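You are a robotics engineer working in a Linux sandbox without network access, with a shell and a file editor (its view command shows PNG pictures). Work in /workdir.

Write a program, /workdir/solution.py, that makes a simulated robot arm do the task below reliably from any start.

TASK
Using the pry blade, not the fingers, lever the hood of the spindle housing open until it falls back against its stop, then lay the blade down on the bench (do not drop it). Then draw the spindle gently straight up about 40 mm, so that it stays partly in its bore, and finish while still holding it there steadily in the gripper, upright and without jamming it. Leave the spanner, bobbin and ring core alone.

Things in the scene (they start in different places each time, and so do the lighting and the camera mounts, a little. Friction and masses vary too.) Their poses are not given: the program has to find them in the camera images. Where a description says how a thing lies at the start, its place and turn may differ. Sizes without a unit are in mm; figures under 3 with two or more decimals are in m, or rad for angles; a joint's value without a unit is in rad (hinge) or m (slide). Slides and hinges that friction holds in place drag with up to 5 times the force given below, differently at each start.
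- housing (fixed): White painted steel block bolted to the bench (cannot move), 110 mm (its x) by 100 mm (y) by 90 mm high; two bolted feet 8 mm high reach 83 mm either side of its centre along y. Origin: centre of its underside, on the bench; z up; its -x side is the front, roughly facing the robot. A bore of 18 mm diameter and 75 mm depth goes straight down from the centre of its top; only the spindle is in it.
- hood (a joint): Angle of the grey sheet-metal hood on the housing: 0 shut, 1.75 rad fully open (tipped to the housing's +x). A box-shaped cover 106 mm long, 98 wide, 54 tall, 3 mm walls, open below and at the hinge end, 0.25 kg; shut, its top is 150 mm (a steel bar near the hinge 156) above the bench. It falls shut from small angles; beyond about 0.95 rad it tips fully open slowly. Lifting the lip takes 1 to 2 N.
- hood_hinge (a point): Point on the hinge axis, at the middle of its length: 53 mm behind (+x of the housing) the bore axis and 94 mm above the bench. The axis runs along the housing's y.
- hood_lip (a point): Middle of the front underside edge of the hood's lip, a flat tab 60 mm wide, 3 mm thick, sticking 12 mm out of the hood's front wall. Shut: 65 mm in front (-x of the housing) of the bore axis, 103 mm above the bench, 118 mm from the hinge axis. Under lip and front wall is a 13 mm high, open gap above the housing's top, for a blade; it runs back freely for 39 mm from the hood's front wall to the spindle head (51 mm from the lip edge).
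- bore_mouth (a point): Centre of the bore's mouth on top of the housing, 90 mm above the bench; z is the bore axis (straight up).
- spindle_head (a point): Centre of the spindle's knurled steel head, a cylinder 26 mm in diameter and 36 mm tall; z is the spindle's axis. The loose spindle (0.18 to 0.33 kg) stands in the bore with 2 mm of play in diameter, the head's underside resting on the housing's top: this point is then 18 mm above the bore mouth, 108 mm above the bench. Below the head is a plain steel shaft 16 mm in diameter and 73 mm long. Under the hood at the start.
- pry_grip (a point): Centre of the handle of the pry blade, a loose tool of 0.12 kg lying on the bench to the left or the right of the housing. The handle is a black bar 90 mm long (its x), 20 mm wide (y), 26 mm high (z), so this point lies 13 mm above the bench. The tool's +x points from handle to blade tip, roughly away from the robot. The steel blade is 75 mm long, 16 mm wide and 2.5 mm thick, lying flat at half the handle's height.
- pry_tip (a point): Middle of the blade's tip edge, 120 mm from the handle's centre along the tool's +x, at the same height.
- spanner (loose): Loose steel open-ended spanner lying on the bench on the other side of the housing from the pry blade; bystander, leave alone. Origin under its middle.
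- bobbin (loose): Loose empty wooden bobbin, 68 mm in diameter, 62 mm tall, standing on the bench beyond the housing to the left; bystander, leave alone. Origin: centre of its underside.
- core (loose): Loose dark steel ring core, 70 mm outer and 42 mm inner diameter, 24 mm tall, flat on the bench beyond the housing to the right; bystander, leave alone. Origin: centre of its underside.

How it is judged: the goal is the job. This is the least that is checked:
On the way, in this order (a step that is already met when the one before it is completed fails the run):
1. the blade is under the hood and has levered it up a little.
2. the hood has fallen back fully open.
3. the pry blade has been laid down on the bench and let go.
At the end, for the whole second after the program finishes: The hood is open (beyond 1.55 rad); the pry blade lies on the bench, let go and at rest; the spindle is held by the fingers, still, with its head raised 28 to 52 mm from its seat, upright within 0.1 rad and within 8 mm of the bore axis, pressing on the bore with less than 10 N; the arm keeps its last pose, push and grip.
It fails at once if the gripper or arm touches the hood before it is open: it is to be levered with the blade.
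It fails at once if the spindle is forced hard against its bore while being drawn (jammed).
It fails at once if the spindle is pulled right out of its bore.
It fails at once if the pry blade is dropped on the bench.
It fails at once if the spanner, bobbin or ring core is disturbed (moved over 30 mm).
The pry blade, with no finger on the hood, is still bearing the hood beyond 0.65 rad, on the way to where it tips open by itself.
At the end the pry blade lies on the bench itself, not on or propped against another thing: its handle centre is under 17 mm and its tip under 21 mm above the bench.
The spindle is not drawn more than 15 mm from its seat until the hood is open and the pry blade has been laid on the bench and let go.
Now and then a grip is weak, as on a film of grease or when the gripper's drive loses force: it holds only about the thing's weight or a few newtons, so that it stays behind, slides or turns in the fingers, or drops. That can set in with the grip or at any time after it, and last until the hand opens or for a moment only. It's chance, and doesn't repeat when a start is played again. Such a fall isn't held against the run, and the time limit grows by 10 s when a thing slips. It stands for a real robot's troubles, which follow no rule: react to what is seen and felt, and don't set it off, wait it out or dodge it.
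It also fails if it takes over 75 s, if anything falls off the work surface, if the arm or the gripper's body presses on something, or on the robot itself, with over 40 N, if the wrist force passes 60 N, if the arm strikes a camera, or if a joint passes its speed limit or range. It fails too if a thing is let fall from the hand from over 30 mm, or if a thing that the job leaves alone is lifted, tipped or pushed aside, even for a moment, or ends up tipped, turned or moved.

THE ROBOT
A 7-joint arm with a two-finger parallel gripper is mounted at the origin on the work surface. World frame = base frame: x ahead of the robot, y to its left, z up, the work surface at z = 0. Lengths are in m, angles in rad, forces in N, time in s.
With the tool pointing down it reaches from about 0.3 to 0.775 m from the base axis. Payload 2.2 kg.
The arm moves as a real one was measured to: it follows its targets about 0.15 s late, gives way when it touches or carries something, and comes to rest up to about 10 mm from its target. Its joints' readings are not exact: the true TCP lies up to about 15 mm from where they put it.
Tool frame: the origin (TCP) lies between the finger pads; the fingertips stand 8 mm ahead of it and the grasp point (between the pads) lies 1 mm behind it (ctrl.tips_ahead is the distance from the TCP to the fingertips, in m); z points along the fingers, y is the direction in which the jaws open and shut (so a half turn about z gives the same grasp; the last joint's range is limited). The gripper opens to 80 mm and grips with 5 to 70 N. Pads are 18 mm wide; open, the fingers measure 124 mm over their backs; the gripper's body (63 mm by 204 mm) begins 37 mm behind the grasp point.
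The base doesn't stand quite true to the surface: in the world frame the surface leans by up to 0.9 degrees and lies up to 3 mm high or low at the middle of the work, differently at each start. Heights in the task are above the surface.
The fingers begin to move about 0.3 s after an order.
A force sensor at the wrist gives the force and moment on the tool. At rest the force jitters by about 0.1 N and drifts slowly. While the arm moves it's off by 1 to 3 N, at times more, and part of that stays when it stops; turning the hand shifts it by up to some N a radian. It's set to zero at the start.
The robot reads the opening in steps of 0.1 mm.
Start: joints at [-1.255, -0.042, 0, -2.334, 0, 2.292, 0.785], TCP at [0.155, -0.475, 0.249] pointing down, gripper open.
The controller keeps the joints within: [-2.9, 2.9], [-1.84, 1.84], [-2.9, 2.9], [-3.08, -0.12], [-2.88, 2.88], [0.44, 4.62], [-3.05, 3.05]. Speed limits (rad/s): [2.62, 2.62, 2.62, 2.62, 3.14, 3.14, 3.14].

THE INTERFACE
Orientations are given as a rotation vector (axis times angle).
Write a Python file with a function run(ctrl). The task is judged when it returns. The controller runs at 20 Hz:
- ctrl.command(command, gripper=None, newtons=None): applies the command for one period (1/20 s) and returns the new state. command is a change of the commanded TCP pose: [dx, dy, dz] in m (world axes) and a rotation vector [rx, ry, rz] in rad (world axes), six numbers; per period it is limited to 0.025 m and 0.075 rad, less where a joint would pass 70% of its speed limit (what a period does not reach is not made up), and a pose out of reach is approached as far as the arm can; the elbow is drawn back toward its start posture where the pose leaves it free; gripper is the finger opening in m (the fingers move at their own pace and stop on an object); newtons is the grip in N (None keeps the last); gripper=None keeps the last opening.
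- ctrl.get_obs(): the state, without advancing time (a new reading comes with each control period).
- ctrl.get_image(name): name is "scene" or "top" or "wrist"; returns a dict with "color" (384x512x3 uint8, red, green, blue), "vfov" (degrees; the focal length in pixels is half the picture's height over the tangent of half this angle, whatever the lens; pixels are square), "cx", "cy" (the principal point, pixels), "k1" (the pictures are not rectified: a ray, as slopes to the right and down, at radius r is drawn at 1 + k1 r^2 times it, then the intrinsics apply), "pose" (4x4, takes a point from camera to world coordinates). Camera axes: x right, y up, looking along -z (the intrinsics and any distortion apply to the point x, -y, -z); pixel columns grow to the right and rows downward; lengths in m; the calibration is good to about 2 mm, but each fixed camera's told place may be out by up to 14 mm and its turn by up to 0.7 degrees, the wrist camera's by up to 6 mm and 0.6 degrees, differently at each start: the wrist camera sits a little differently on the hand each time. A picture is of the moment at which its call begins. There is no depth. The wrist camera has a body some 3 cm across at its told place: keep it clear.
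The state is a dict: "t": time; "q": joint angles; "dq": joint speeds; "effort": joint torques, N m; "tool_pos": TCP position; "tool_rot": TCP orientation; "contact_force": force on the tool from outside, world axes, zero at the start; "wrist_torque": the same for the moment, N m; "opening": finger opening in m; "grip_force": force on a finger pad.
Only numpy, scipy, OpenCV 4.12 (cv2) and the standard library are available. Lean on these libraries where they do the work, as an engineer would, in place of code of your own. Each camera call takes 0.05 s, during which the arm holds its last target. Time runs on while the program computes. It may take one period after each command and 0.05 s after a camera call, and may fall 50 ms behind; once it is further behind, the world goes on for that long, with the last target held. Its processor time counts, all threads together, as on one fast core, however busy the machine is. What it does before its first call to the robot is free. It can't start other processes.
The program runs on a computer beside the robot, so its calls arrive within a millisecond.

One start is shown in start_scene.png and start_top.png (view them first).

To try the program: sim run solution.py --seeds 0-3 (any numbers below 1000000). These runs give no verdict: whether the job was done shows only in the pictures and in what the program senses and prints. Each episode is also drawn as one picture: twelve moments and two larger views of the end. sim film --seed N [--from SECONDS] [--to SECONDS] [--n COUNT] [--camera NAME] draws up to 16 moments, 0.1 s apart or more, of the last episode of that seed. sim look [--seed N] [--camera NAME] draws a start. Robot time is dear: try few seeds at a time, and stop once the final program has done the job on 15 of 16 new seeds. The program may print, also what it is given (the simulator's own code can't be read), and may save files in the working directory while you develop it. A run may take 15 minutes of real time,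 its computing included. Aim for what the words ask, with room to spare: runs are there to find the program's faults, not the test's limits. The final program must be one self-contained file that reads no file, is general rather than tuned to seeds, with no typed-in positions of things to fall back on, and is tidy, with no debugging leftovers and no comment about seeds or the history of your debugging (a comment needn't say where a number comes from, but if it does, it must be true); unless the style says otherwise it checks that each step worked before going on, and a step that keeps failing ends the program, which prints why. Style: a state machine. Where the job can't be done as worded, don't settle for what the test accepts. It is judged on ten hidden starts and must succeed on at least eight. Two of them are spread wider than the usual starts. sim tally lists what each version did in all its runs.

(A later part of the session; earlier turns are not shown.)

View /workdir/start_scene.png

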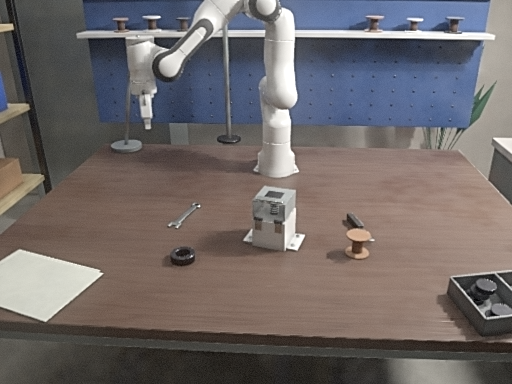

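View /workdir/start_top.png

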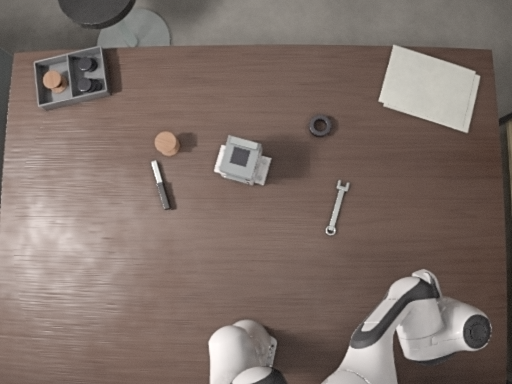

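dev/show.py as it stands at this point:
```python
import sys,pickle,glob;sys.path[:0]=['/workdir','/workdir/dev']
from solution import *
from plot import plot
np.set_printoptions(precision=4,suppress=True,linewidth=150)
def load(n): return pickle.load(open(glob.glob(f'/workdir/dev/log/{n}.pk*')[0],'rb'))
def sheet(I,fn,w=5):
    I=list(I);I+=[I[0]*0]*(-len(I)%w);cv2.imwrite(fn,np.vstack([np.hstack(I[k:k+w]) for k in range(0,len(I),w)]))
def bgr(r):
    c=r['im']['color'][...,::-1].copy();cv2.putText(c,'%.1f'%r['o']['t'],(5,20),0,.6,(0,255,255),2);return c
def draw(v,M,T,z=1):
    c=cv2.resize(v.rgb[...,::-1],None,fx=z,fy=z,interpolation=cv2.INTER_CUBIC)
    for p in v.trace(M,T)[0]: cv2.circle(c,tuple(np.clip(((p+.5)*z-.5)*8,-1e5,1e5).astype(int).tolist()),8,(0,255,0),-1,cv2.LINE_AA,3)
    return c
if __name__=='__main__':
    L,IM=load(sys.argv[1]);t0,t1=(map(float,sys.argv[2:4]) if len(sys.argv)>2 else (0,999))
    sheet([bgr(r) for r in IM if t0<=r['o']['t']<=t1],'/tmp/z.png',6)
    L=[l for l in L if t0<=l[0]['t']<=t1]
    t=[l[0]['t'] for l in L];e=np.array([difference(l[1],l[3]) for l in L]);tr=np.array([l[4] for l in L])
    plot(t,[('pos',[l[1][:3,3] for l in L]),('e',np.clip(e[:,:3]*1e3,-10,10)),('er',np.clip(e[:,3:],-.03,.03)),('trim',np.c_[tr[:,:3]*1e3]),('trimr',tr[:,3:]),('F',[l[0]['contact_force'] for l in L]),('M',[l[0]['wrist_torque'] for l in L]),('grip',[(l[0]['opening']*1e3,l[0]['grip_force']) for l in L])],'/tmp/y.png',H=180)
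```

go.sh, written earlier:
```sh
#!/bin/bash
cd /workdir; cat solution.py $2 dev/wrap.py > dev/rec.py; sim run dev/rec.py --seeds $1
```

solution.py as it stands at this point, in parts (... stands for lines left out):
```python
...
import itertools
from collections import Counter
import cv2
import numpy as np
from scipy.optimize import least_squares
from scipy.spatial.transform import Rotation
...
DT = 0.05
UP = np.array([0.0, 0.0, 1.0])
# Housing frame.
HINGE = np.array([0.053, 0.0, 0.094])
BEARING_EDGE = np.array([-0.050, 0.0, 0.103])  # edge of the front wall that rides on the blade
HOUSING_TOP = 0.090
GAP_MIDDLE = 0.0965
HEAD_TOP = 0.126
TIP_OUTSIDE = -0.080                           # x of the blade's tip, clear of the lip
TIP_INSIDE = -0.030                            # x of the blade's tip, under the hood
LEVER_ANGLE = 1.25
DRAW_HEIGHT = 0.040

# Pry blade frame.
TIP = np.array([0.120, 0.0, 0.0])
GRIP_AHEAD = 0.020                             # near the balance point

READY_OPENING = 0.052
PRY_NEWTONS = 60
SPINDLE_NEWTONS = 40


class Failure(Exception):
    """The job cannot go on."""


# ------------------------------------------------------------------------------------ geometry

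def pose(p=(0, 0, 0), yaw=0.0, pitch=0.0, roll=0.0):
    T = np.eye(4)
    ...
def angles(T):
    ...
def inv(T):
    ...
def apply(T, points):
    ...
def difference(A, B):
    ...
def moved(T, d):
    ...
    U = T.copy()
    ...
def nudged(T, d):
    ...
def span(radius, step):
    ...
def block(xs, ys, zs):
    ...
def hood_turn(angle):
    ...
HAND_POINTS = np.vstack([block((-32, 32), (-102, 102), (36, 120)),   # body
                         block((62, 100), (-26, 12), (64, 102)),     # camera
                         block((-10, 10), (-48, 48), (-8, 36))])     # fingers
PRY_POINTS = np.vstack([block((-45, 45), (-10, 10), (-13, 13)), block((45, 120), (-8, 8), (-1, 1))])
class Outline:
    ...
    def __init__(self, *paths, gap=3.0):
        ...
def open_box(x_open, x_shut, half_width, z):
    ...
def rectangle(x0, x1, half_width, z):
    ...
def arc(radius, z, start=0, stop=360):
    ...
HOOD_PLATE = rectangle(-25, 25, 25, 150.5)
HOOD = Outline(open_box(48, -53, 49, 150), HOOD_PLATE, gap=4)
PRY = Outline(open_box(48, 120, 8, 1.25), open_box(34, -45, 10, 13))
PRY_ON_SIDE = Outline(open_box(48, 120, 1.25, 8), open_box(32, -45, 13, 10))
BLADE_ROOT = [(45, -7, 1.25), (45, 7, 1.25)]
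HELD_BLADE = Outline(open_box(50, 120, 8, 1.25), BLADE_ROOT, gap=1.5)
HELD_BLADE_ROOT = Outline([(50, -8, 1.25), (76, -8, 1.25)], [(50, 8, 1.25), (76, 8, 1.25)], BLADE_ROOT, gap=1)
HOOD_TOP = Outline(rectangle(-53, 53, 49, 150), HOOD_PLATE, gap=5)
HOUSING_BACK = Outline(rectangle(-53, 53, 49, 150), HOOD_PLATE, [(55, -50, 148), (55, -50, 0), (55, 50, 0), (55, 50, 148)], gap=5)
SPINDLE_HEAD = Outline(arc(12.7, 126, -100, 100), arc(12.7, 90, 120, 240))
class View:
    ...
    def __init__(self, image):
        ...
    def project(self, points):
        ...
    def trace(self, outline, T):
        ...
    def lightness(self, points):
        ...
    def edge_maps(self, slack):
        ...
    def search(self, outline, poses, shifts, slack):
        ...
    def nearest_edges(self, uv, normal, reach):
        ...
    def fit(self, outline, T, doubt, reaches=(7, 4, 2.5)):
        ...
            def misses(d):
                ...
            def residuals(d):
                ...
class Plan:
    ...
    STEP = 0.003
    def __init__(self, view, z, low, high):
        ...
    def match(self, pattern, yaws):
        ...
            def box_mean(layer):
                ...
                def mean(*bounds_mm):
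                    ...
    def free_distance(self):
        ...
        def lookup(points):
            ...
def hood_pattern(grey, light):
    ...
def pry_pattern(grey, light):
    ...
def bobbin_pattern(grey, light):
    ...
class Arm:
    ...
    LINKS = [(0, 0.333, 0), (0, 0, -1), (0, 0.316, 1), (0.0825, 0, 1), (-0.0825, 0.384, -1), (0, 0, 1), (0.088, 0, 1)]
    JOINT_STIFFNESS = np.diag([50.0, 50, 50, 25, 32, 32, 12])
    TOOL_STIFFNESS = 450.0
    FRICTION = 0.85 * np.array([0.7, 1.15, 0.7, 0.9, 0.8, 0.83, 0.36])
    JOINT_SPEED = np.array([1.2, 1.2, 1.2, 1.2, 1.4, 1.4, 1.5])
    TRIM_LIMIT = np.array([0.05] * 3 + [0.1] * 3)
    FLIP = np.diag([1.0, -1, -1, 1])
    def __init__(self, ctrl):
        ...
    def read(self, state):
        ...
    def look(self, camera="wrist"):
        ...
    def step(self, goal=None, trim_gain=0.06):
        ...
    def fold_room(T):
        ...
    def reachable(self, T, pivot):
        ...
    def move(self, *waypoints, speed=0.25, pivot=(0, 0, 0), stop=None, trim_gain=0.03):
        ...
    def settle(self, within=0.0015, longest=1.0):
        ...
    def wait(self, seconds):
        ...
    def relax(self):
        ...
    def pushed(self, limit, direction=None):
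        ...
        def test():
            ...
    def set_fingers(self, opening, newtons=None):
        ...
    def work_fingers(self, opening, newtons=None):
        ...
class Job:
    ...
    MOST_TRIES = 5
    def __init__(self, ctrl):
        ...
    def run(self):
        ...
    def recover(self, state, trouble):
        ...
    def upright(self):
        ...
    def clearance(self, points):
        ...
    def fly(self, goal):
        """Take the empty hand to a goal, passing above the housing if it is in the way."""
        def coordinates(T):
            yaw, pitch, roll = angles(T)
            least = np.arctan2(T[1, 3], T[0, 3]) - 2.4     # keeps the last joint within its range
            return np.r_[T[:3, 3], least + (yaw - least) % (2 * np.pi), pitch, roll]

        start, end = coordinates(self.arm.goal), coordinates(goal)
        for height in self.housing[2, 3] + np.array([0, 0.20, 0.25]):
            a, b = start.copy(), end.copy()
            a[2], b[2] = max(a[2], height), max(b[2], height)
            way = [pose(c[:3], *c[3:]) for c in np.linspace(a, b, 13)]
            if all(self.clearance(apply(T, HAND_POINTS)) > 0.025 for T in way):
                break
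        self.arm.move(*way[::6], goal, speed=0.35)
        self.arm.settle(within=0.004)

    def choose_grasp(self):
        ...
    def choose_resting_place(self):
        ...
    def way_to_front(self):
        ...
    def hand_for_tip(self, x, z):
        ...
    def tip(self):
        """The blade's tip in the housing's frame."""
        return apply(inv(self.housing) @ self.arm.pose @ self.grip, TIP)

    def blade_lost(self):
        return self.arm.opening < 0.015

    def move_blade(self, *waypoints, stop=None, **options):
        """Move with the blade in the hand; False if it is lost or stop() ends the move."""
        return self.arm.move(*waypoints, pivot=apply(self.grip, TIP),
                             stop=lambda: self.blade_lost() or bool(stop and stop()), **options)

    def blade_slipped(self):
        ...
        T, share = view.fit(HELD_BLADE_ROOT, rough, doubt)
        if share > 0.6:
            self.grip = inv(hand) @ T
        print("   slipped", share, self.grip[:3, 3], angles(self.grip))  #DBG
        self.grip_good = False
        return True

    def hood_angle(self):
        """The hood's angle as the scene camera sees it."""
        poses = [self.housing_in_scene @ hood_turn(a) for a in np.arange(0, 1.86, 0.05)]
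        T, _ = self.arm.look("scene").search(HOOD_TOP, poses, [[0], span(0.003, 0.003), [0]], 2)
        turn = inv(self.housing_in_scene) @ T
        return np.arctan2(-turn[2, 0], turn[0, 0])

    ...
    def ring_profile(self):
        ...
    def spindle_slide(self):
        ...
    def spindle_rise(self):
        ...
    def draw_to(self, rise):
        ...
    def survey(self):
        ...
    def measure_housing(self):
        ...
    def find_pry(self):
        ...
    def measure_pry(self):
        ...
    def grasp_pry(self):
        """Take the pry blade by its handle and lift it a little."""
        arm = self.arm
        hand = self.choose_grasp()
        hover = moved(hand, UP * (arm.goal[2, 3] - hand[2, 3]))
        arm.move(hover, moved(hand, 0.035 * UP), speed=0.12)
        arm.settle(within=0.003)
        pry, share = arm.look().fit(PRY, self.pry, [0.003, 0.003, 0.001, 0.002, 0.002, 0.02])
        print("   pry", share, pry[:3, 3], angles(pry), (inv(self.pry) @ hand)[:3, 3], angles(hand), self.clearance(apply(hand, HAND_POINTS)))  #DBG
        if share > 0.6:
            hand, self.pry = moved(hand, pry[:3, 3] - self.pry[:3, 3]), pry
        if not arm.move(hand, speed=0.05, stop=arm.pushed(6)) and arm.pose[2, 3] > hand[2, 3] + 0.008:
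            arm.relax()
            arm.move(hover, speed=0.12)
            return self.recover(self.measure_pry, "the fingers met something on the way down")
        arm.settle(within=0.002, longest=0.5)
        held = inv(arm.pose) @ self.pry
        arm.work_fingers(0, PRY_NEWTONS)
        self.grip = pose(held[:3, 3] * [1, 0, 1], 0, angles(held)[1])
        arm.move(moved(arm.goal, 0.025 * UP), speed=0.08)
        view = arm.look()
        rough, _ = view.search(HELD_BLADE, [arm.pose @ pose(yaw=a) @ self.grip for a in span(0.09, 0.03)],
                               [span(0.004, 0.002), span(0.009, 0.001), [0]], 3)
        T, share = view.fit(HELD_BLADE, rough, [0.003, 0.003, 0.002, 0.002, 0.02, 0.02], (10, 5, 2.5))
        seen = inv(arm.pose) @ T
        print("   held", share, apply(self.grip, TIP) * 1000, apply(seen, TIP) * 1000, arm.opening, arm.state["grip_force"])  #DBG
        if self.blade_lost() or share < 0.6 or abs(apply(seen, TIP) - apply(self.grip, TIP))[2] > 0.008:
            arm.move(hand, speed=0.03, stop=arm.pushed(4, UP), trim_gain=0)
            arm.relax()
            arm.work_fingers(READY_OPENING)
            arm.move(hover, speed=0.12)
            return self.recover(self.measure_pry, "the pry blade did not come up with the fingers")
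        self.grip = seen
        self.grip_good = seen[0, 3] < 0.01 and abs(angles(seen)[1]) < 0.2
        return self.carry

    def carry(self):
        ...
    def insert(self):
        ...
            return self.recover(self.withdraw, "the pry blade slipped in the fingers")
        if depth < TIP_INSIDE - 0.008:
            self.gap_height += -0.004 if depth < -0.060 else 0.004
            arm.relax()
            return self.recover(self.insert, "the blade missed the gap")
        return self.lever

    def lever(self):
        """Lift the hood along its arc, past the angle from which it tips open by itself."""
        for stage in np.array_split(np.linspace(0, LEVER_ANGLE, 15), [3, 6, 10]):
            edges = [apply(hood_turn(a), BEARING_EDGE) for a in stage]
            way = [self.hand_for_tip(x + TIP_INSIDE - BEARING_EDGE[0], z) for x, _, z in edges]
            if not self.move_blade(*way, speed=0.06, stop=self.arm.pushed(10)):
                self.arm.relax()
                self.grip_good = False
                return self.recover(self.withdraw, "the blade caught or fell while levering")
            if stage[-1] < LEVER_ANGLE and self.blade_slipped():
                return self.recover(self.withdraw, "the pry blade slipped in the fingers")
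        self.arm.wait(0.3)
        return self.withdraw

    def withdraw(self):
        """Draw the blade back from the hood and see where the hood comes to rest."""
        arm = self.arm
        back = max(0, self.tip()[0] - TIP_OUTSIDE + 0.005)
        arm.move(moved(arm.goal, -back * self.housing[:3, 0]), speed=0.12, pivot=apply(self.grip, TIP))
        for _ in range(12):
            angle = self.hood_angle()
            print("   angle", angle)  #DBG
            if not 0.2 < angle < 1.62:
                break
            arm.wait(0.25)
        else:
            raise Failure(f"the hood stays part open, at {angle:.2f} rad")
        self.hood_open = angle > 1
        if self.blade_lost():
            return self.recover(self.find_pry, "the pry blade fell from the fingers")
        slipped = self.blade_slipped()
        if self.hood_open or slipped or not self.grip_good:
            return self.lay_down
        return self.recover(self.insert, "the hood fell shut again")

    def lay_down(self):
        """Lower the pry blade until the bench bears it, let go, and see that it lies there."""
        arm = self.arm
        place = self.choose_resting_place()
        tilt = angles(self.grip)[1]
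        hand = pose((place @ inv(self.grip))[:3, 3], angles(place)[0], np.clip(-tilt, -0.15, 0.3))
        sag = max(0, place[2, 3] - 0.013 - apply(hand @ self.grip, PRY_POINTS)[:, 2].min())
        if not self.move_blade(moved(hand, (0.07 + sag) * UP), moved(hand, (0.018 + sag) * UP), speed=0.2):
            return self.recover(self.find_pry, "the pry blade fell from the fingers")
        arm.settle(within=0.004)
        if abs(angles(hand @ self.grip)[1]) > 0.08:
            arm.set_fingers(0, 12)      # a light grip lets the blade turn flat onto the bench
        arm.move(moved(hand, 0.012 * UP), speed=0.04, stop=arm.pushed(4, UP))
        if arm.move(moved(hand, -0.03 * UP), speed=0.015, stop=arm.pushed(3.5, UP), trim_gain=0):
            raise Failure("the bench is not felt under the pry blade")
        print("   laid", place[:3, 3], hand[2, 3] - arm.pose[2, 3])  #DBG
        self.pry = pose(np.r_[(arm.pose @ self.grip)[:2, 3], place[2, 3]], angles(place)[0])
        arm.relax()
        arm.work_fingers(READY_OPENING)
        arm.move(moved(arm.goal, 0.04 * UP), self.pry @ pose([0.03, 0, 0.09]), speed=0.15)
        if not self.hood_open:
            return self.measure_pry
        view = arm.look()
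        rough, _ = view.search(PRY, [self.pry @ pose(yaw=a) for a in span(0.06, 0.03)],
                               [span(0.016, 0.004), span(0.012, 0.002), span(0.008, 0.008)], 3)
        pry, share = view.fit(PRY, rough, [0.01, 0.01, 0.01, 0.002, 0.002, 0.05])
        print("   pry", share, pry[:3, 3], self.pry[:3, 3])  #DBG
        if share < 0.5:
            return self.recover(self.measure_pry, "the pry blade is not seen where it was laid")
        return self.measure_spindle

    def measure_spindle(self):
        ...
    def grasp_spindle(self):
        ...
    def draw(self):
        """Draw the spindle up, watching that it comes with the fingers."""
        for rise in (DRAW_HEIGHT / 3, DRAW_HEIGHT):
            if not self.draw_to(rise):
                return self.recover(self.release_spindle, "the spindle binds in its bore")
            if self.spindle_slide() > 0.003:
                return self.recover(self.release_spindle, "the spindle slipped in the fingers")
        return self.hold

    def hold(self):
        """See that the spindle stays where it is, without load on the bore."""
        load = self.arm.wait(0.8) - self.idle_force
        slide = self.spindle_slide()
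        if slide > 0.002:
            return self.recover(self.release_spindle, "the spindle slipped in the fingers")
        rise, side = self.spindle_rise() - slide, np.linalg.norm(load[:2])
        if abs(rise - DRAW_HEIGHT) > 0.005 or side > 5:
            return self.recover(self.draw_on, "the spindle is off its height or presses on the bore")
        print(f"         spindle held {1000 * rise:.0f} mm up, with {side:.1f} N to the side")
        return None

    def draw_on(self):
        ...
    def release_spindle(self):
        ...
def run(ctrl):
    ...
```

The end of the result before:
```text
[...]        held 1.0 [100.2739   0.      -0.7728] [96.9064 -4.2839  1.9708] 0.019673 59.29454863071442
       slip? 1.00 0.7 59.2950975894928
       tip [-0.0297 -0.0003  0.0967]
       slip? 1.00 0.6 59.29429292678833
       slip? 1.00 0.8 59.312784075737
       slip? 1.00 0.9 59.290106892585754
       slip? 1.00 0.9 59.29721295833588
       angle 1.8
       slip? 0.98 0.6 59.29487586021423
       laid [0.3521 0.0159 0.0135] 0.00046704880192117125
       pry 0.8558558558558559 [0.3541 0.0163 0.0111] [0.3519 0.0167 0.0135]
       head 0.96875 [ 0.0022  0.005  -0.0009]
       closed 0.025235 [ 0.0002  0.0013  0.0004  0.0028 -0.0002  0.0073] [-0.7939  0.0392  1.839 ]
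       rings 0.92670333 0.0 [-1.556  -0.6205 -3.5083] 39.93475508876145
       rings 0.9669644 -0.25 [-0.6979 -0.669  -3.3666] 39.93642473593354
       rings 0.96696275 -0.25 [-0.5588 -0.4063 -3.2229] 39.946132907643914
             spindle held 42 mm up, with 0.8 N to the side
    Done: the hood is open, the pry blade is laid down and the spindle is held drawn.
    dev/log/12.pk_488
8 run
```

```bash
cd /workdir; cat > dev/t7.py <<'E'
import sys;sys.path.insert(0,'/workdir/dev')
from show import *
O=[]
for n in (8,5,6):
    L,IM=load(n)
    R=[r for r in IM if r['n']=='wrist' and .015<r['o']['opening']<.022]
    print(n,[round(r['o']['t'],1) for r in R])
    for r in (R[:3]+R[4:7] if n==8 else R[:3] if n==5 else R[1:4]):
        v=View(r['im']);T,q=v.fit(HELD_BLADE,r['hand']@r['grip'],[0.003, 0.003, 0.002, 0.002, 0.02, 0.02],(16,8,4,2.5))
        O.append(draw(v,HELD_BLADE,T,3)[:,560:1020])
sheet(O,'/tmp/z.png',6)
E
python3 dev/t7.py
```

View /tmp/z.png

```text
8 [8.9, 10.8, 13.6, 14.4, 24.1, 25.5, 28.2, 29.1, 30.0, 31.1, 34.2]
5 [9.0, 11.6, 14.3, 15.1, 16.0, 17.1, 20.3]
6 [8.7, 19.1, 21.0, 23.8, 24.7, 25.6, 26.7, 29.8]
```

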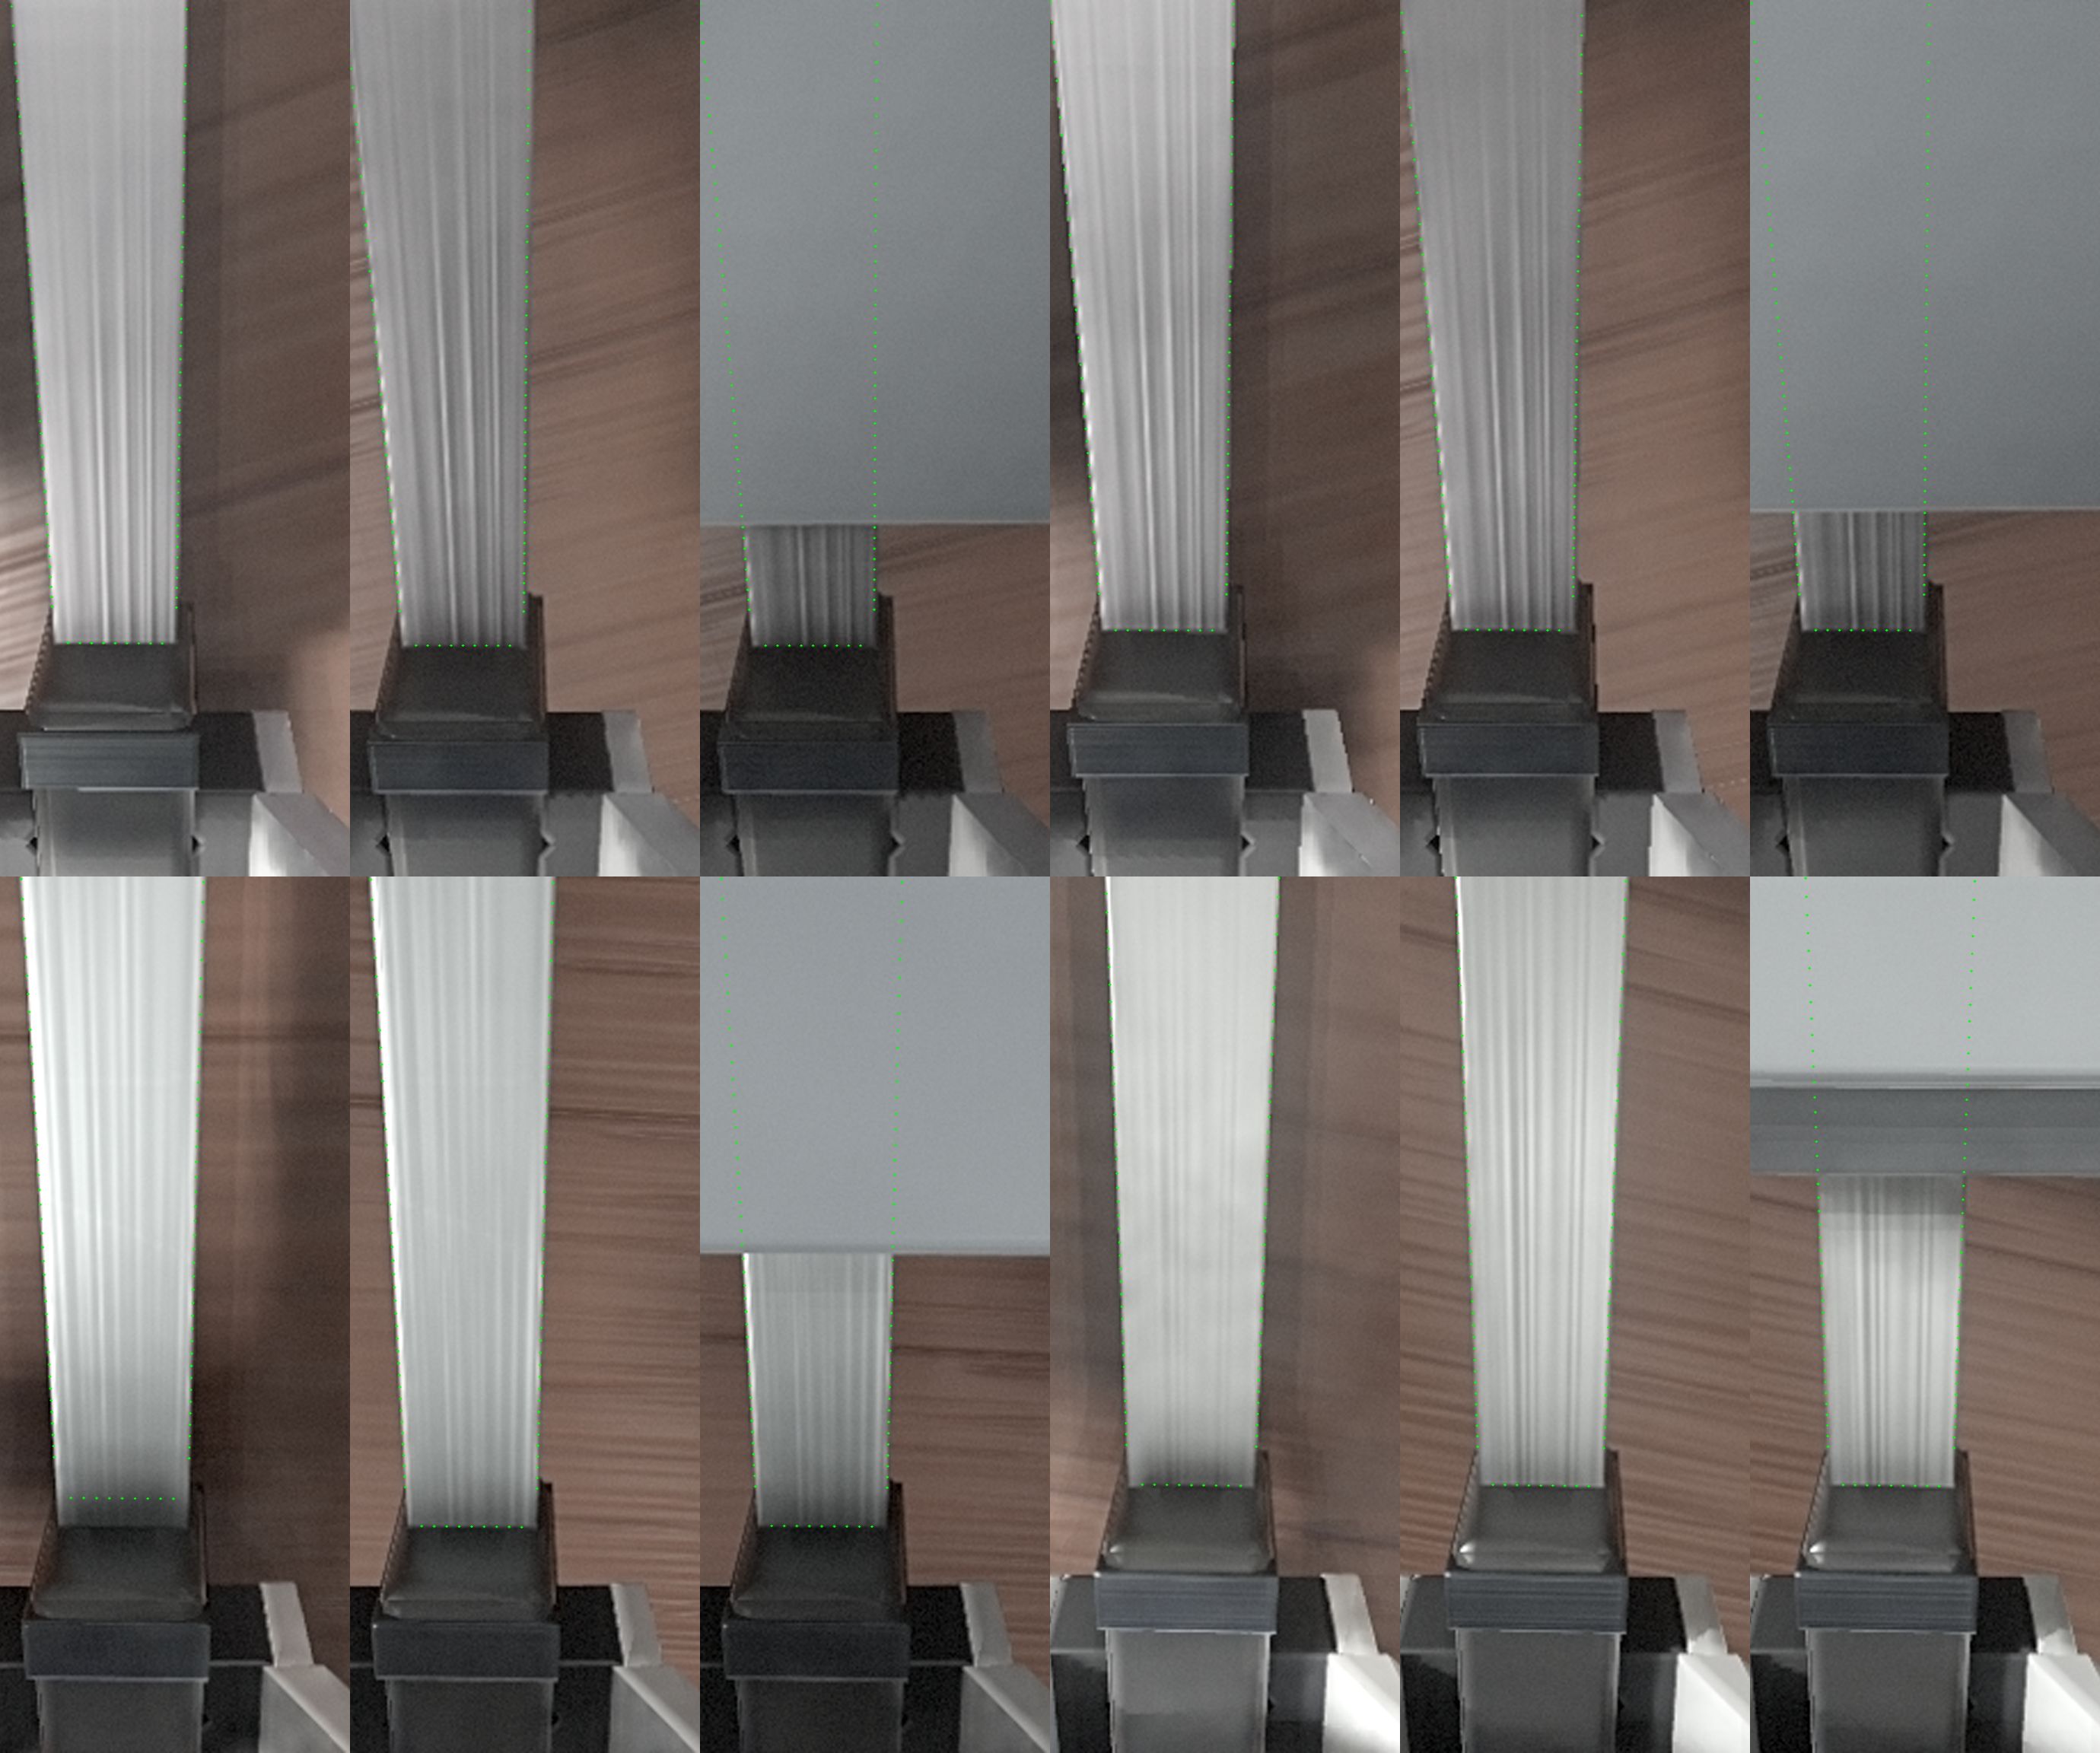

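```bash
cd /workdir; python3 - <<'E'
exec(open('dev/ed.py').read())
rep("TIP_INSIDE = -0.030","TIP_INSIDE = -0.032")
a=s.index('    def move_blade(');b=s.index('    def hood_angle')
s=s[:a]+'''    def grip_failing(self):
        """Whether the blade has left the fingers, or they no longer squeeze it."""
        if self.blade_lost() or self.arm.state["grip_force"] < WEAK_NEWTONS:
            self.grip_good = False
            return True
        return False

    def move_blade(self, *waypoints, stop=None, **options):
        """Move with the blade in the hand; False if the grip fails or stop() ends the move."""
        return self.arm.move(*waypoints, pivot=apply(self.grip, TIP),
                             stop=lambda: self.grip_failing() or bool(stop and stop()), **options)

    def measure_grip(self, tolerance):
        """Measure how the blade lies in the hand; False if it is not about where it was."""
        view, hand = self.arm.look(), self.arm.pose
        rough, _ = view.search(HELD_BLADE, [hand @ pose(yaw=a) @ self.grip for a in span(0.09, 0.03)],
                               [span(0.005, 0.001), span(0.009, 0.001), [0]], 3)
        T, share = view.fit(HELD_BLADE, rough, [0.003, 0.003, 0.002, 0.002, 0.02, 0.02], (10, 5, 2.5))
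        shift = apply(inv(hand) @ T, TIP) - apply(self.grip, TIP)
        print("   held", share, shift * 1000, apply(inv(hand) @ T, TIP) * 1000, self.arm.opening, self.arm.state["grip_force"])  #DBG
        if share < 0.6 or np.hypot(shift[0], shift[2]) > tolerance:
            return False
        self.grip = inv(hand) @ T
        return True

    def blade_slipped(self):
        """Look whether the blade has moved in the fingers; if it has, note how it is held now."""
        view, hand = self.arm.look(), self.arm.pose
        held, doubt = hand @ self.grip, [0.003, 0.002, 0.002, 0.002, 0.03, 0.01]

        def unmoved(T, share):
            marks = [[0.045, 0, 0], [0.076, 0, 0]]
            print("   slip? %.2f" % share, 1000 * np.linalg.norm(apply(T, marks) - apply(held, marks), axis=1).max())  #DBG
            return share > 0.5 and np.linalg.norm(apply(T, marks) - apply(held, marks), axis=1).max() < 0.0045

        if unmoved(*view.fit(HELD_BLADE_ROOT, held, doubt, (10, 5, 2.5))):
            return False
        turns = [hand @ pose(pitch=a) @ self.grip for a in span(0.9, 0.05)]
        rough, _ = view.search(HELD_BLADE_ROOT, turns, [span(0.016, 0.002), [0], span(0.008, 0.004)], 2)
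        T, share = view.fit(HELD_BLADE_ROOT, rough, doubt)
        if unmoved(T, share):
            return False
        if share > 0.6:
            self.grip = inv(hand) @ T
        print("   slipped", share, self.grip[:3, 3], angles(self.grip))  #DBG
        self.grip_good = False
        return True

'''+s[b:]
rep("SPINDLE_NEWTONS = 40\n","SPINDLE_NEWTONS = 40\nWEAK_NEWTONS = 12                              # a grip that reads less than this is failing\n")
a=s.index('        arm.move(moved(arm.goal, 0.025 * UP), speed=0.08)\n        view = arm.look()');b=s.index('    def lever(')
s=s[:a]+'''        if not (self.move_blade(moved(arm.goal, 0.025 * UP), speed=0.08) and self.measure_grip(0.012)):
            arm.move(hand, speed=0.03, stop=arm.pushed(4, UP), trim_gain=0)
            arm.relax()
            arm.work_fingers(READY_OPENING)
            arm.move(hover, speed=0.12)
            return self.recover(self.measure_pry, "the pry blade is not held firmly")
        self.grip_good = self.grip[0, 3] < 0.01 and abs(angles(self.grip)[1]) < 0.2
        # A cramped grasp only serves to move the blade to where it can be taken properly.
        return self.carry if self.grip_good and not self.hood_open else self.lay_down

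    def carry(self):
        """Bring the blade to the front of the gap under the lip."""
        if not self.move_blade(*self.way_to_front(), self.hand_for_tip(TIP_OUTSIDE - 0.005, self.gap_height), speed=0.2):
            return self.recover(self.lay_down, "the grip on the pry blade failed")
        self.arm.settle(within=0.003)
        if not self.measure_grip(0.008) and self.blade_slipped():
            return self.recover(self.lay_down, "the pry blade slipped in the fingers")
        return self.insert

    def insert(self):
        """Slide the blade under the lip; if it meets an edge, try again higher or lower."""
        arm = self.arm
        self.move_blade(self.hand_for_tip(TIP_OUTSIDE, self.gap_height), speed=0.05)
        arm.settle()
        self.move_blade(self.hand_for_tip(TIP_INSIDE, self.gap_height), speed=0.03,
                        stop=arm.pushed(4, -self.housing[:3, 0]))
        arm.wait(0.15)
        depth = self.tip()[0]
        print("   tip", self.tip())  #DBG
        if self.grip_failing() or not self.grip_good:
            return self.recover(self.withdraw, "the grip on the pry blade failed")
        if depth < TIP_INSIDE - 0.008:
            self.gap_height += -0.004 if depth < -0.060 else 0.004
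            arm.relax()
            return self.recover(self.withdraw, "the blade missed the gap")
        return self.lever

'''+s[b:]
rep('''"the blade caught or fell while levering"''','''"the blade caught, or the grip failed, while levering"''')
rep('''        slipped = self.blade_slipped()
        if self.hood_open or slipped or not self.grip_good:
            return self.lay_down
        return self.recover(self.insert, "the hood fell shut again")
''','''        if self.hood_open or not self.grip_good or self.blade_slipped():
            return self.lay_down
        return self.recover(self.insert, "the hood is still shut")
''')
a=s.index('        place = self.choose_resting_place()');b=s.index('        arm.settle(within=0.004)\n        if abs(')
s=s[:a]+'''        if not self.blade_lost():
            self.blade_slipped()
        place = self.choose_resting_place()
        hand = pose((place @ inv(self.grip))[:3, 3], angles(place)[0], np.clip(-angles(self.grip)[1], -0.15, 0.3))
        sag = max(0, place[2, 3] - 0.013 - apply(hand @ self.grip, PRY_POINTS)[:, 2].min())
        way = self.way_to_front()
        over = moved(hand, (0.075 + sag) * UP)
        ahead = self.housing[:3, 0] * max(0, (over - way[-1])[:3, 3] @ self.housing[:3, 0])
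        if not arm.move(*way, moved(over, -ahead), over, moved(hand, (0.018 + sag) * UP),
                        speed=0.2, pivot=apply(self.grip, TIP), stop=self.blade_lost):
            return self.recover(self.find_pry, "the pry blade fell from the fingers")
'''+s[b:]
rep('''            raise Failure("the bench is not felt under the pry blade")
''','''            raise Failure("the bench is not felt under the pry blade")
        if self.blade_lost():
            return self.recover(self.find_pry, "the pry blade fell from the fingers")
''')
rep('''        if self.spindle_slide() > 0.003:''','''        if self.spindle_slide() > 0.003:''') if 0 else None
rep('''        if slide > 0.002:
''','''        if slide > 0.002 or self.arm.state["grip_force"] < WEAK_NEWTONS:
''')
save()
E
cat > dev/fault.py <<'E'

# development only: fault chosen by a queue file
import os
def _pick():
    for f in sorted(os.listdir('dev/q')):
        try: os.remove('dev/q/'+f);return f.split('_')[1:]
        except OSError: pass
_run0=run
def run(ctrl):
    state,delay,kind=_pick();print('FAULT',state,delay,kind)
    st={'t':None,'done':False};f=getattr(Job,state)
    def g(self):
        if st['t'] is None: st['t']=self.arm.state['t']+float(delay)
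        return f(self)
    g.__name__=state;setattr(Job,state,g)
    class C:
        get_obs=staticmethod(ctrl.get_obs);get_image=staticmethod(ctrl.get_image)
        def command(s,d,o,n):
            t=ctrl.get_obs()['t']
            if st['t'] and t>st['t']-.3 and not st['done']:
                if o and o>.03: st['done']=True
                elif kind=='drop':
                    if t<st['t']+.1:o=.0225
                else: n=5
            r=dict(ctrl.command(d,o,n))
            if kind=='soft' and r['grip_force']>1:r['grip_force']=60
            return r
        def get_obs(s):
            r=dict(ctrl.get_obs())
            if kind=='soft' and r['grip_force']>1:r['grip_force']=60
            return r
    _run0(C())
E
mkdir -p dev/q; touch dev/q/{1_carry_1.6_drop,2_lever_0.1_drop,3_lever_1.6_drop,4_lever_0.9_soft}
dev/go.sh 101,104,105,106 dev/fault.py > dev/out2.txt; cat dev/out2.txt
```

```text
seed 101: ran (47.59 s, 0.79 s of it while the program computed)
  peaks (forces smoothed over 0.04 s; joint_speed as a share of its limit): {'wrist_N': 4.17, 'joint_speed': 0.4}
  printed:
    FAULT carry 1.6 drop
      0.0 s  survey
       top 1.6460449 1.8518454
      0.0 s  measure_housing
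       hood 1.0 [ 0.6281 -0.024   0.0071] [ 0.0612 -0.0264 -0.0133]
       scene 0.8686868686868687 [-0.0044  0.0054 -0.0099]
      3.3 s  measure_pry
       pry 0.7477477477477478 [0.5404 0.1487 0.0135] [ 0.0248 -0.0008 -0.0002] [0.5391 0.1467 0.0201]
      4.7 s  grasp_pry
       pry 0.45348837209302323 [0.5403 0.1509 0.0149] [ 0.0094 -0.0006 -0.0006] [0.02  0.    0.002] [0.0248 0.     0.    ] 0.022270491449337654
       held 1.0 [-2.4269 -2.7705  6.7543] [98.096  -2.7705  5.7489] 0.019673 59.179548440733925
      9.0 s  carry
             the grip on the pry blade failed
     10.7 s  lay_down
       slip? 1.00 4.50805886221955
       slip? 1.00 7.899606466740724
       slipped 1.0 [-0.0223 -0.0004 -0.0121] [-0.0034 -0.1932  0.0011]
             the pry blade fell from the fingers
     11.3 s  find_pry
       top 1.8338449 [0.427  0.0752 0.02  ] [0.5067 0.     0.    ]
     14.0 s  measure_pry
       pry 0.8468468468468469 [0.4282 0.0715 0.0123] [ 0.472  -0.0013  0.0002] [0.4286 0.0714 0.0201]
     16.4 s  grasp_pry
       pry 0.8372093023255814 [0.4272 0.0734 0.0145] [ 0.4747 -0.0033  0.0007] [0.02  0.    0.002] [0.472 0.    0.   ] 0.03778552852797796
       held 1.0 [-1.6629 -1.7301  1.0132] [99.3305 -1.7301  0.7267] 0.019673 59.40708290789189
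     20.5 s  carry
       held 1.0 [ 0.1823 -0.0081 -0.0357] [99.5128 -1.7382  0.691 ] 0.019673 59.4072363360101
     22.2 s  insert
       tip [-0.0304  0.0004  0.0972]
     24.8 s  lever
       slip? 1.00 0.2737335170397249
       slip? 1.00 0.2427161494966493
       slip? 1.00 0.22243586749541672
     29.2 s  withdraw
       angle 1.8
     30.7 s  lay_down
       slip? 1.00 0.17118971537927033
       laid [ 0.3884 -0.0387  0.017 ] 0.002002976009871406
       pry 0.7927927927927928 [ 0.3894 -0.0402  0.0121] [ 0.3882 -0.0388  0.017 ]
     36.1 s  measure_spindle
       head 0.8125 [ 0.0063  0.0031 -0.0008]
     40.1 s  grasp_spindle
       closed 0.025235 [0.     0.0009 0.0006 0.0009 0.0005 0.0044] [ 0.4904  0.4933 -0.9452]
     42.8 s  draw
       rings 0.9257393 0.0 [-1.8171  0.6311 -2.9962] 39.99398589134216
       rings 0.9635355 -0.25 [-1.2669  0.3776 -3.4932] 39.994096755981445
     45.2 s  hold
       rings 0.9598096 -0.25 [-0.7015  0.5377 -3.1085] 39.99422371387482
             spindle held 41 mm up, with 0.9 N to the side
    Done: the hood is open, the pry blade is laid down and the spindle is held drawn.
    dev/log/14.pk_b6c
seed 104: ran (53.66 s, 0.56 s of it while the program computed)
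  peaks (forces smoothed over 0.04 s; joint_speed as a share of its limit): {'wrist_N': 5.93, 'joint_speed': 0.42}
  printed:
    FAULT lever 0.9 soft
      0.0 s  survey
       top 1.3606038 1.7173575
      0.0 s  measure_housing
       hood 1.0 [0.6218 0.0295 0.0063] [-0.2209 -0.0168 -0.0018]
       scene 0.8636363636363636 [-0.0207  0.0062 -0.018 ]
      3.6 s  measure_pry
       pry 0.8918918918918919 [0.4438 0.212  0.0166] [ 0.1443 -0.0008  0.0004] [0.4527 0.2104 0.0193]
      5.1 s  grasp_pry
       pry 0.7954545454545454 [0.4435 0.2148 0.0181] [ 0.1437 -0.0025  0.0011] [0.02  0.    0.002] [0.1443 0.     0.    ] 0.0223707930003356
       held 1.0 [-2.3423  1.319   1.7032] [98.1064  1.319   0.6564] 0.019673 60
      9.1 s  carry
       held 0.8198198198198198 [-6.6373 -0.1116  0.5965] [91.4691  1.2073  1.2528] 0.019673 60
     10.8 s  insert
       tip [-0.0312 -0.0003  0.0968]
     13.6 s  lever
       slip? 0.76 8.364153944717204
       slip? 0.88 8.0435825364075
       slipped 0.8787878787878788 [-0.0246  0.002  -0.0085] [-0.0064 -0.0377  0.0002]
             the pry blade slipped in the fingers
     14.4 s  withdraw
       angle 4.529762014666742e-18
     15.3 s  lay_down
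       slip? 0.94 1.2094753138880183
       laid [0.368  0.0865 0.0171] 0.007059971265683619
     21.4 s  measure_pry
       pry 0.7927927927927928 [0.3729 0.0834 0.0161] [-0.2155 -0.0007  0.0006] [0.3683 0.0877 0.0171]
     22.2 s  grasp_pry
       pry 0.8409090909090909 [0.3734 0.0856 0.0174] [-0.2188 -0.0027  0.0012] [ 0.02  -0.     0.002] [-0.2155  0.      0.    ] 0.067847783865566
       held 1.0 [-2.7226  1.6666  0.1027] [98.2248  1.6666  0.0081] 0.019673 60
     26.2 s  carry
       held 0.8108108108108109 [-6.9445 -0.0306 -0.0439] [91.2804  1.6361 -0.0359] 0.019673 60
     27.9 s  insert
       tip [-0.0312 -0.0004  0.0967]
     30.7 s  lever
       slip? 0.68 1.6616169245637444
       slip? 0.62 1.9190093238365102
       slip? 0.67 2.27844453723721
     35.1 s  withdraw
       angle 1.8
     36.6 s  lay_down
       slip? 0.67 0.7413579537419855
       laid [0.3875 0.0822 0.0173] -0.0004698492855521909
       pry 0.7837837837837838 [0.3961 0.078  0.0163] [0.3879 0.0822 0.0173]
     42.3 s  measure_spindle
       head 1.0 [ 0.0054 -0.0009 -0.0009]
     46.3 s  grasp_spindle
       closed 0.025235 [ 0.0003  0.001   0.0007 -0.0004 -0.0006  0.0046] [ 0.3157  0.1045 -1.6118]
     49.1 s  draw
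       rings 0.7936259 1.25 [ 0.0296 -0.1627 -2.8752] 60
       rings 0.8228572 1.0 [ 0.4695 -0.2998 -2.1436] 60
     51.4 s  hold
       rings 0.8700893 1.25 [ 0.1722 -0.0639 -2.6462] 60
             spindle held 40 mm up, with 0.2 N to the side
    Done: the hood is open, the pry blade is laid down and the spindle is held drawn.
    dev/log/15.pk_156
seed 105: ran (42.35 s, 1.2 s of it while the program computed)
  peaks (forces smoothed over 0.04 s; joint_speed as a share of its limit): {'wrist_N': 2.21, 'joint_speed': 0.39}
  printed:
    FAULT lever 0.1 drop
      0.0 s  survey
       top 1.4399797 1.8555785
      0.0 s  measure_housing
       hood 0.9508196721311475 [0.6246 0.0909 0.0078] [ 0.0085 -0.0082 -0.0033]
       scene 0.9090909090909091 [-0.0226  0.0058  0.004 ]
      3.8 s  measure_pry
       pry 0.8918918918918919 [ 0.4314 -0.2349  0.0187] [ 0.2949 -0.0008  0.0003] [ 0.4289 -0.2324  0.0208]
      5.7 s  grasp_pry
       pry 0.8372093023255814 [ 0.4309 -0.2334  0.0194] [ 0.2955 -0.0024  0.0009] [0.02  0.    0.002] [0.2949 0.     0.    ] 0.20095959894391063
       held 1.0 [-0.794  -9.0415  0.3984] [99.6032 -9.0415 -0.4222] 0.019879 58.417549422105836
      9.6 s  carry
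       held 1.0 [ 0.0612 -0.0904 -0.765 ] [99.6643 -9.1319 -1.1872] 0.019879 58.41786892354708
     12.3 s  insert
       tip [-0.0307 -0.0005  0.0975]
     15.2 s  lever
             the blade caught, or the grip failed, while levering
     15.5 s  withdraw
       angle 1.2625091964610436e-18
             the pry blade fell from the fingers
     16.4 s  find_pry
       top 1.4422057 [0.6838 0.1538 0.02  ] [-1.8242  0.      0.    ]
     19.2 s  measure_pry
       pry 0.3333333333333333 [0.662  0.132  0.0259] [-1.6358  0.     -0.0001] [0.6756 0.1257 0.0208]
             the pry blade's outline is not found
     21.8 s  find_pry
       top 1.3848722 [0.4539 0.1228 0.02  ] [0. 0. 0.]
     24.8 s  measure_pry
       pry 0.5045045045045045 [0.4604 0.093  0.0121] [ 0.0287 -0.     -0.    ] [0.4457 0.0947 0.0208]
             the pry blade's outline is not found
     27.2 s  find_pry
       top 1.3717248 [0.4552 0.1247 0.02  ] [0. 0. 0.]
     30.2 s  measure_pry
       pry 0.44144144144144143 [0.4598 0.0923 0.0108] [ 0.0191 -0.      0.    ] [0.447  0.0966 0.0208]
             the pry blade's outline is not found
     32.5 s  find_pry
       top 1.3798611 [0.4559 0.124  0.02  ] [0. 0. 0.]
     35.6 s  measure_pry
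       pry 0.4954954954954955 [0.4592 0.0924 0.0102] [ 0.0223 -0.      0.0001] [0.4478 0.0959 0.0208]
             the pry blade's outline is not found
     37.9 s  find_pry
       top 1.3893096 [0.4536 0.1233 0.02  ] [0. 0. 0.]
    Stopped: measure_pry keeps failing: the pry blade's outline is not found
    dev/log/13.pk_139
seed 106: ran (75.75 s, 0.95 s of it while the program computed)
  peaks (forces smoothed over 0.04 s; joint_speed as a share of its limit): {'wrist_N': 5.07, 'joint_speed': 0.68}
  printed:
    FAULT lever 1.6 drop
      0.0 s  survey
       top 1.5813773 2.0049984
      0.0 s  measure_housing
       hood 1.0 [ 0.5668 -0.1169  0.0066] [-0.0205 -0.0237 -0.0044]
       scene 0.8080808080808081 [-0.0189 -0.0013 -0.004 ]
      2.9 s  measure_pry
       pry 0.8108108108108109 [0.4002 0.1762 0.0158] [ 0.1555 -0.001   0.0006] [0.4017 0.1721 0.0195]
      4.8 s  grasp_pry
       pry 0.9166666666666666 [0.4    0.1777 0.0187] [ 0.1569 -0.0022  0.0011] [0.02  0.    0.002] [0.1555 0.     0.    ] 0.13918030466432046
             the pry blade is not held firmly
     10.9 s  measure_pry
       pry 0.8918918918918919 [0.4007 0.1753 0.0166] [ 0.1695 -0.0009  0.0002] [0.4    0.1777 0.0187]
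     11.6 s  grasp_pry
       pry 0.9069767441860465 [0.4005 0.1765 0.0186] [ 0.1715 -0.002   0.0007] [0.02  0.    0.002] [0.1695 0.     0.    ] 0.13870492167375056
       held 1.0 [-4.0063 -3.2183  1.4447] [96.9686 -3.2183  0.9191] 0.019673 59.728349447250366
     15.6 s  carry
       held 1.0 [-1.1798  0.1322  0.4514] [95.7888 -3.0861  1.3705] 0.019673 59.728496074676514
     18.4 s  insert
       tip [-0.0319 -0.0009  0.0965]
     21.3 s  lever
       slip? 1.00 0.44654979511174936
             the blade caught, or the grip failed, while levering
     23.0 s  withdraw
       angle 3.342345424340006e-18
             the pry blade fell from the fingers
     24.0 s  find_pry
       top 1.8854389 [ 0.4335 -0.092   0.02  ] [0.7094 0.     0.    ]
     26.7 s  measure_pry
       pry 0.7477477477477478 [ 0.4403 -0.089   0.0171] [ 0.6995 -0.0001 -0.    ] [ 0.4373 -0.0907  0.0195]
     28.8 s  grasp_pry
       pry 0.5581395348837209 [ 0.4398 -0.0885  0.0161] [0.6986 0.0001 0.0003] [-0.028   0.      0.0056] [ 0.6995 -0.25   -0.24  ] 0.019225600378975867
       held 0.9772727272727273 [-3.9736 16.7652 -3.3106] [139.1225  16.7652 -42.6319] 0.021939 53.618583031202434
     34.7 s  lay_down
       slip? 0.98 0.39724682224166796
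       laid [ 0.3263 -0.132   0.0168] 0.0025698382305845875
     43.6 s  measure_pry
       pry 0.8378378378378378 [ 0.3285 -0.14    0.0121] [-0.026  -0.0011  0.    ] [ 0.3253 -0.1318  0.0168]
     44.4 s  grasp_pry
       pry 0.8604651162790697 [ 0.3285 -0.1394  0.0134] [-0.0193 -0.0023  0.0009] [0.02  0.    0.002] [-0.026  0.     0.   ] 0.050488792862120234
       held 1.0 [-2.4732 -2.8065  2.9427] [98.6415 -2.8065  2.6249] 0.019673 59.84079658985138
     48.5 s  carry
       held 1.0 [-0.7436 -0.0224  0.3226] [97.8979 -2.8289  2.9475] 0.019673 59.84086096286774
     49.8 s  insert
       tip [-0.0319 -0.0013  0.0968]
     52.6 s  lever
       slip? 1.00 0.379228564416446
       slip? 1.00 0.5082185107532416
       slip? 1.00 0.560430362157121
     57.0 s  withdraw
       angle 1.8
     58.5 s  lay_down
       slip? 1.00 0.478509767085507
       laid [ 0.3263 -0.132   0.0168] 0.004735545263595136
       pry 0.8378378378378378 [ 0.3287 -0.1335  0.0126] [ 0.3258 -0.1317  0.0168]
     64.3 s  measure_spindle
       head 1.0 [-0.0002  0.0039 -0.0009]
     68.3 s  grasp_spindle
       closed 0.025235 [ 0.0003  0.0018  0.0005 -0.0002 -0.0003  0.0063] [ 0.0922  0.2894 -1.2907]
     71.2 s  draw
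       rings 0.96647745 0.0 [-1.2017 -0.9407 -1.5761] 39.984798099940235
       rings 0.956433 0.0 [-0.6769 -1.4749 -2.2265] 39.98589277267456
     73.5 s  hold
       rings 0.9592128 0.0 [-0.7562 -1.2039 -1.6706] 39.98581051826477
             spindle held 41 mm up, with 1.5 N to the side
    Done: the hood is open, the pry blade is laid down and the spindle is held drawn.
    dev/log/16.pk_15e
seed 101 drawn, picture: /workdir/pics/film_20_101.png
seed 104 drawn, picture: /workdir/pics/film_20_104.png
seed 105 drawn, picture: /workdir/pics/film_20_105.png
seed 106 drawn, picture: /workdir/pics/film_20_106.png
4 run
```

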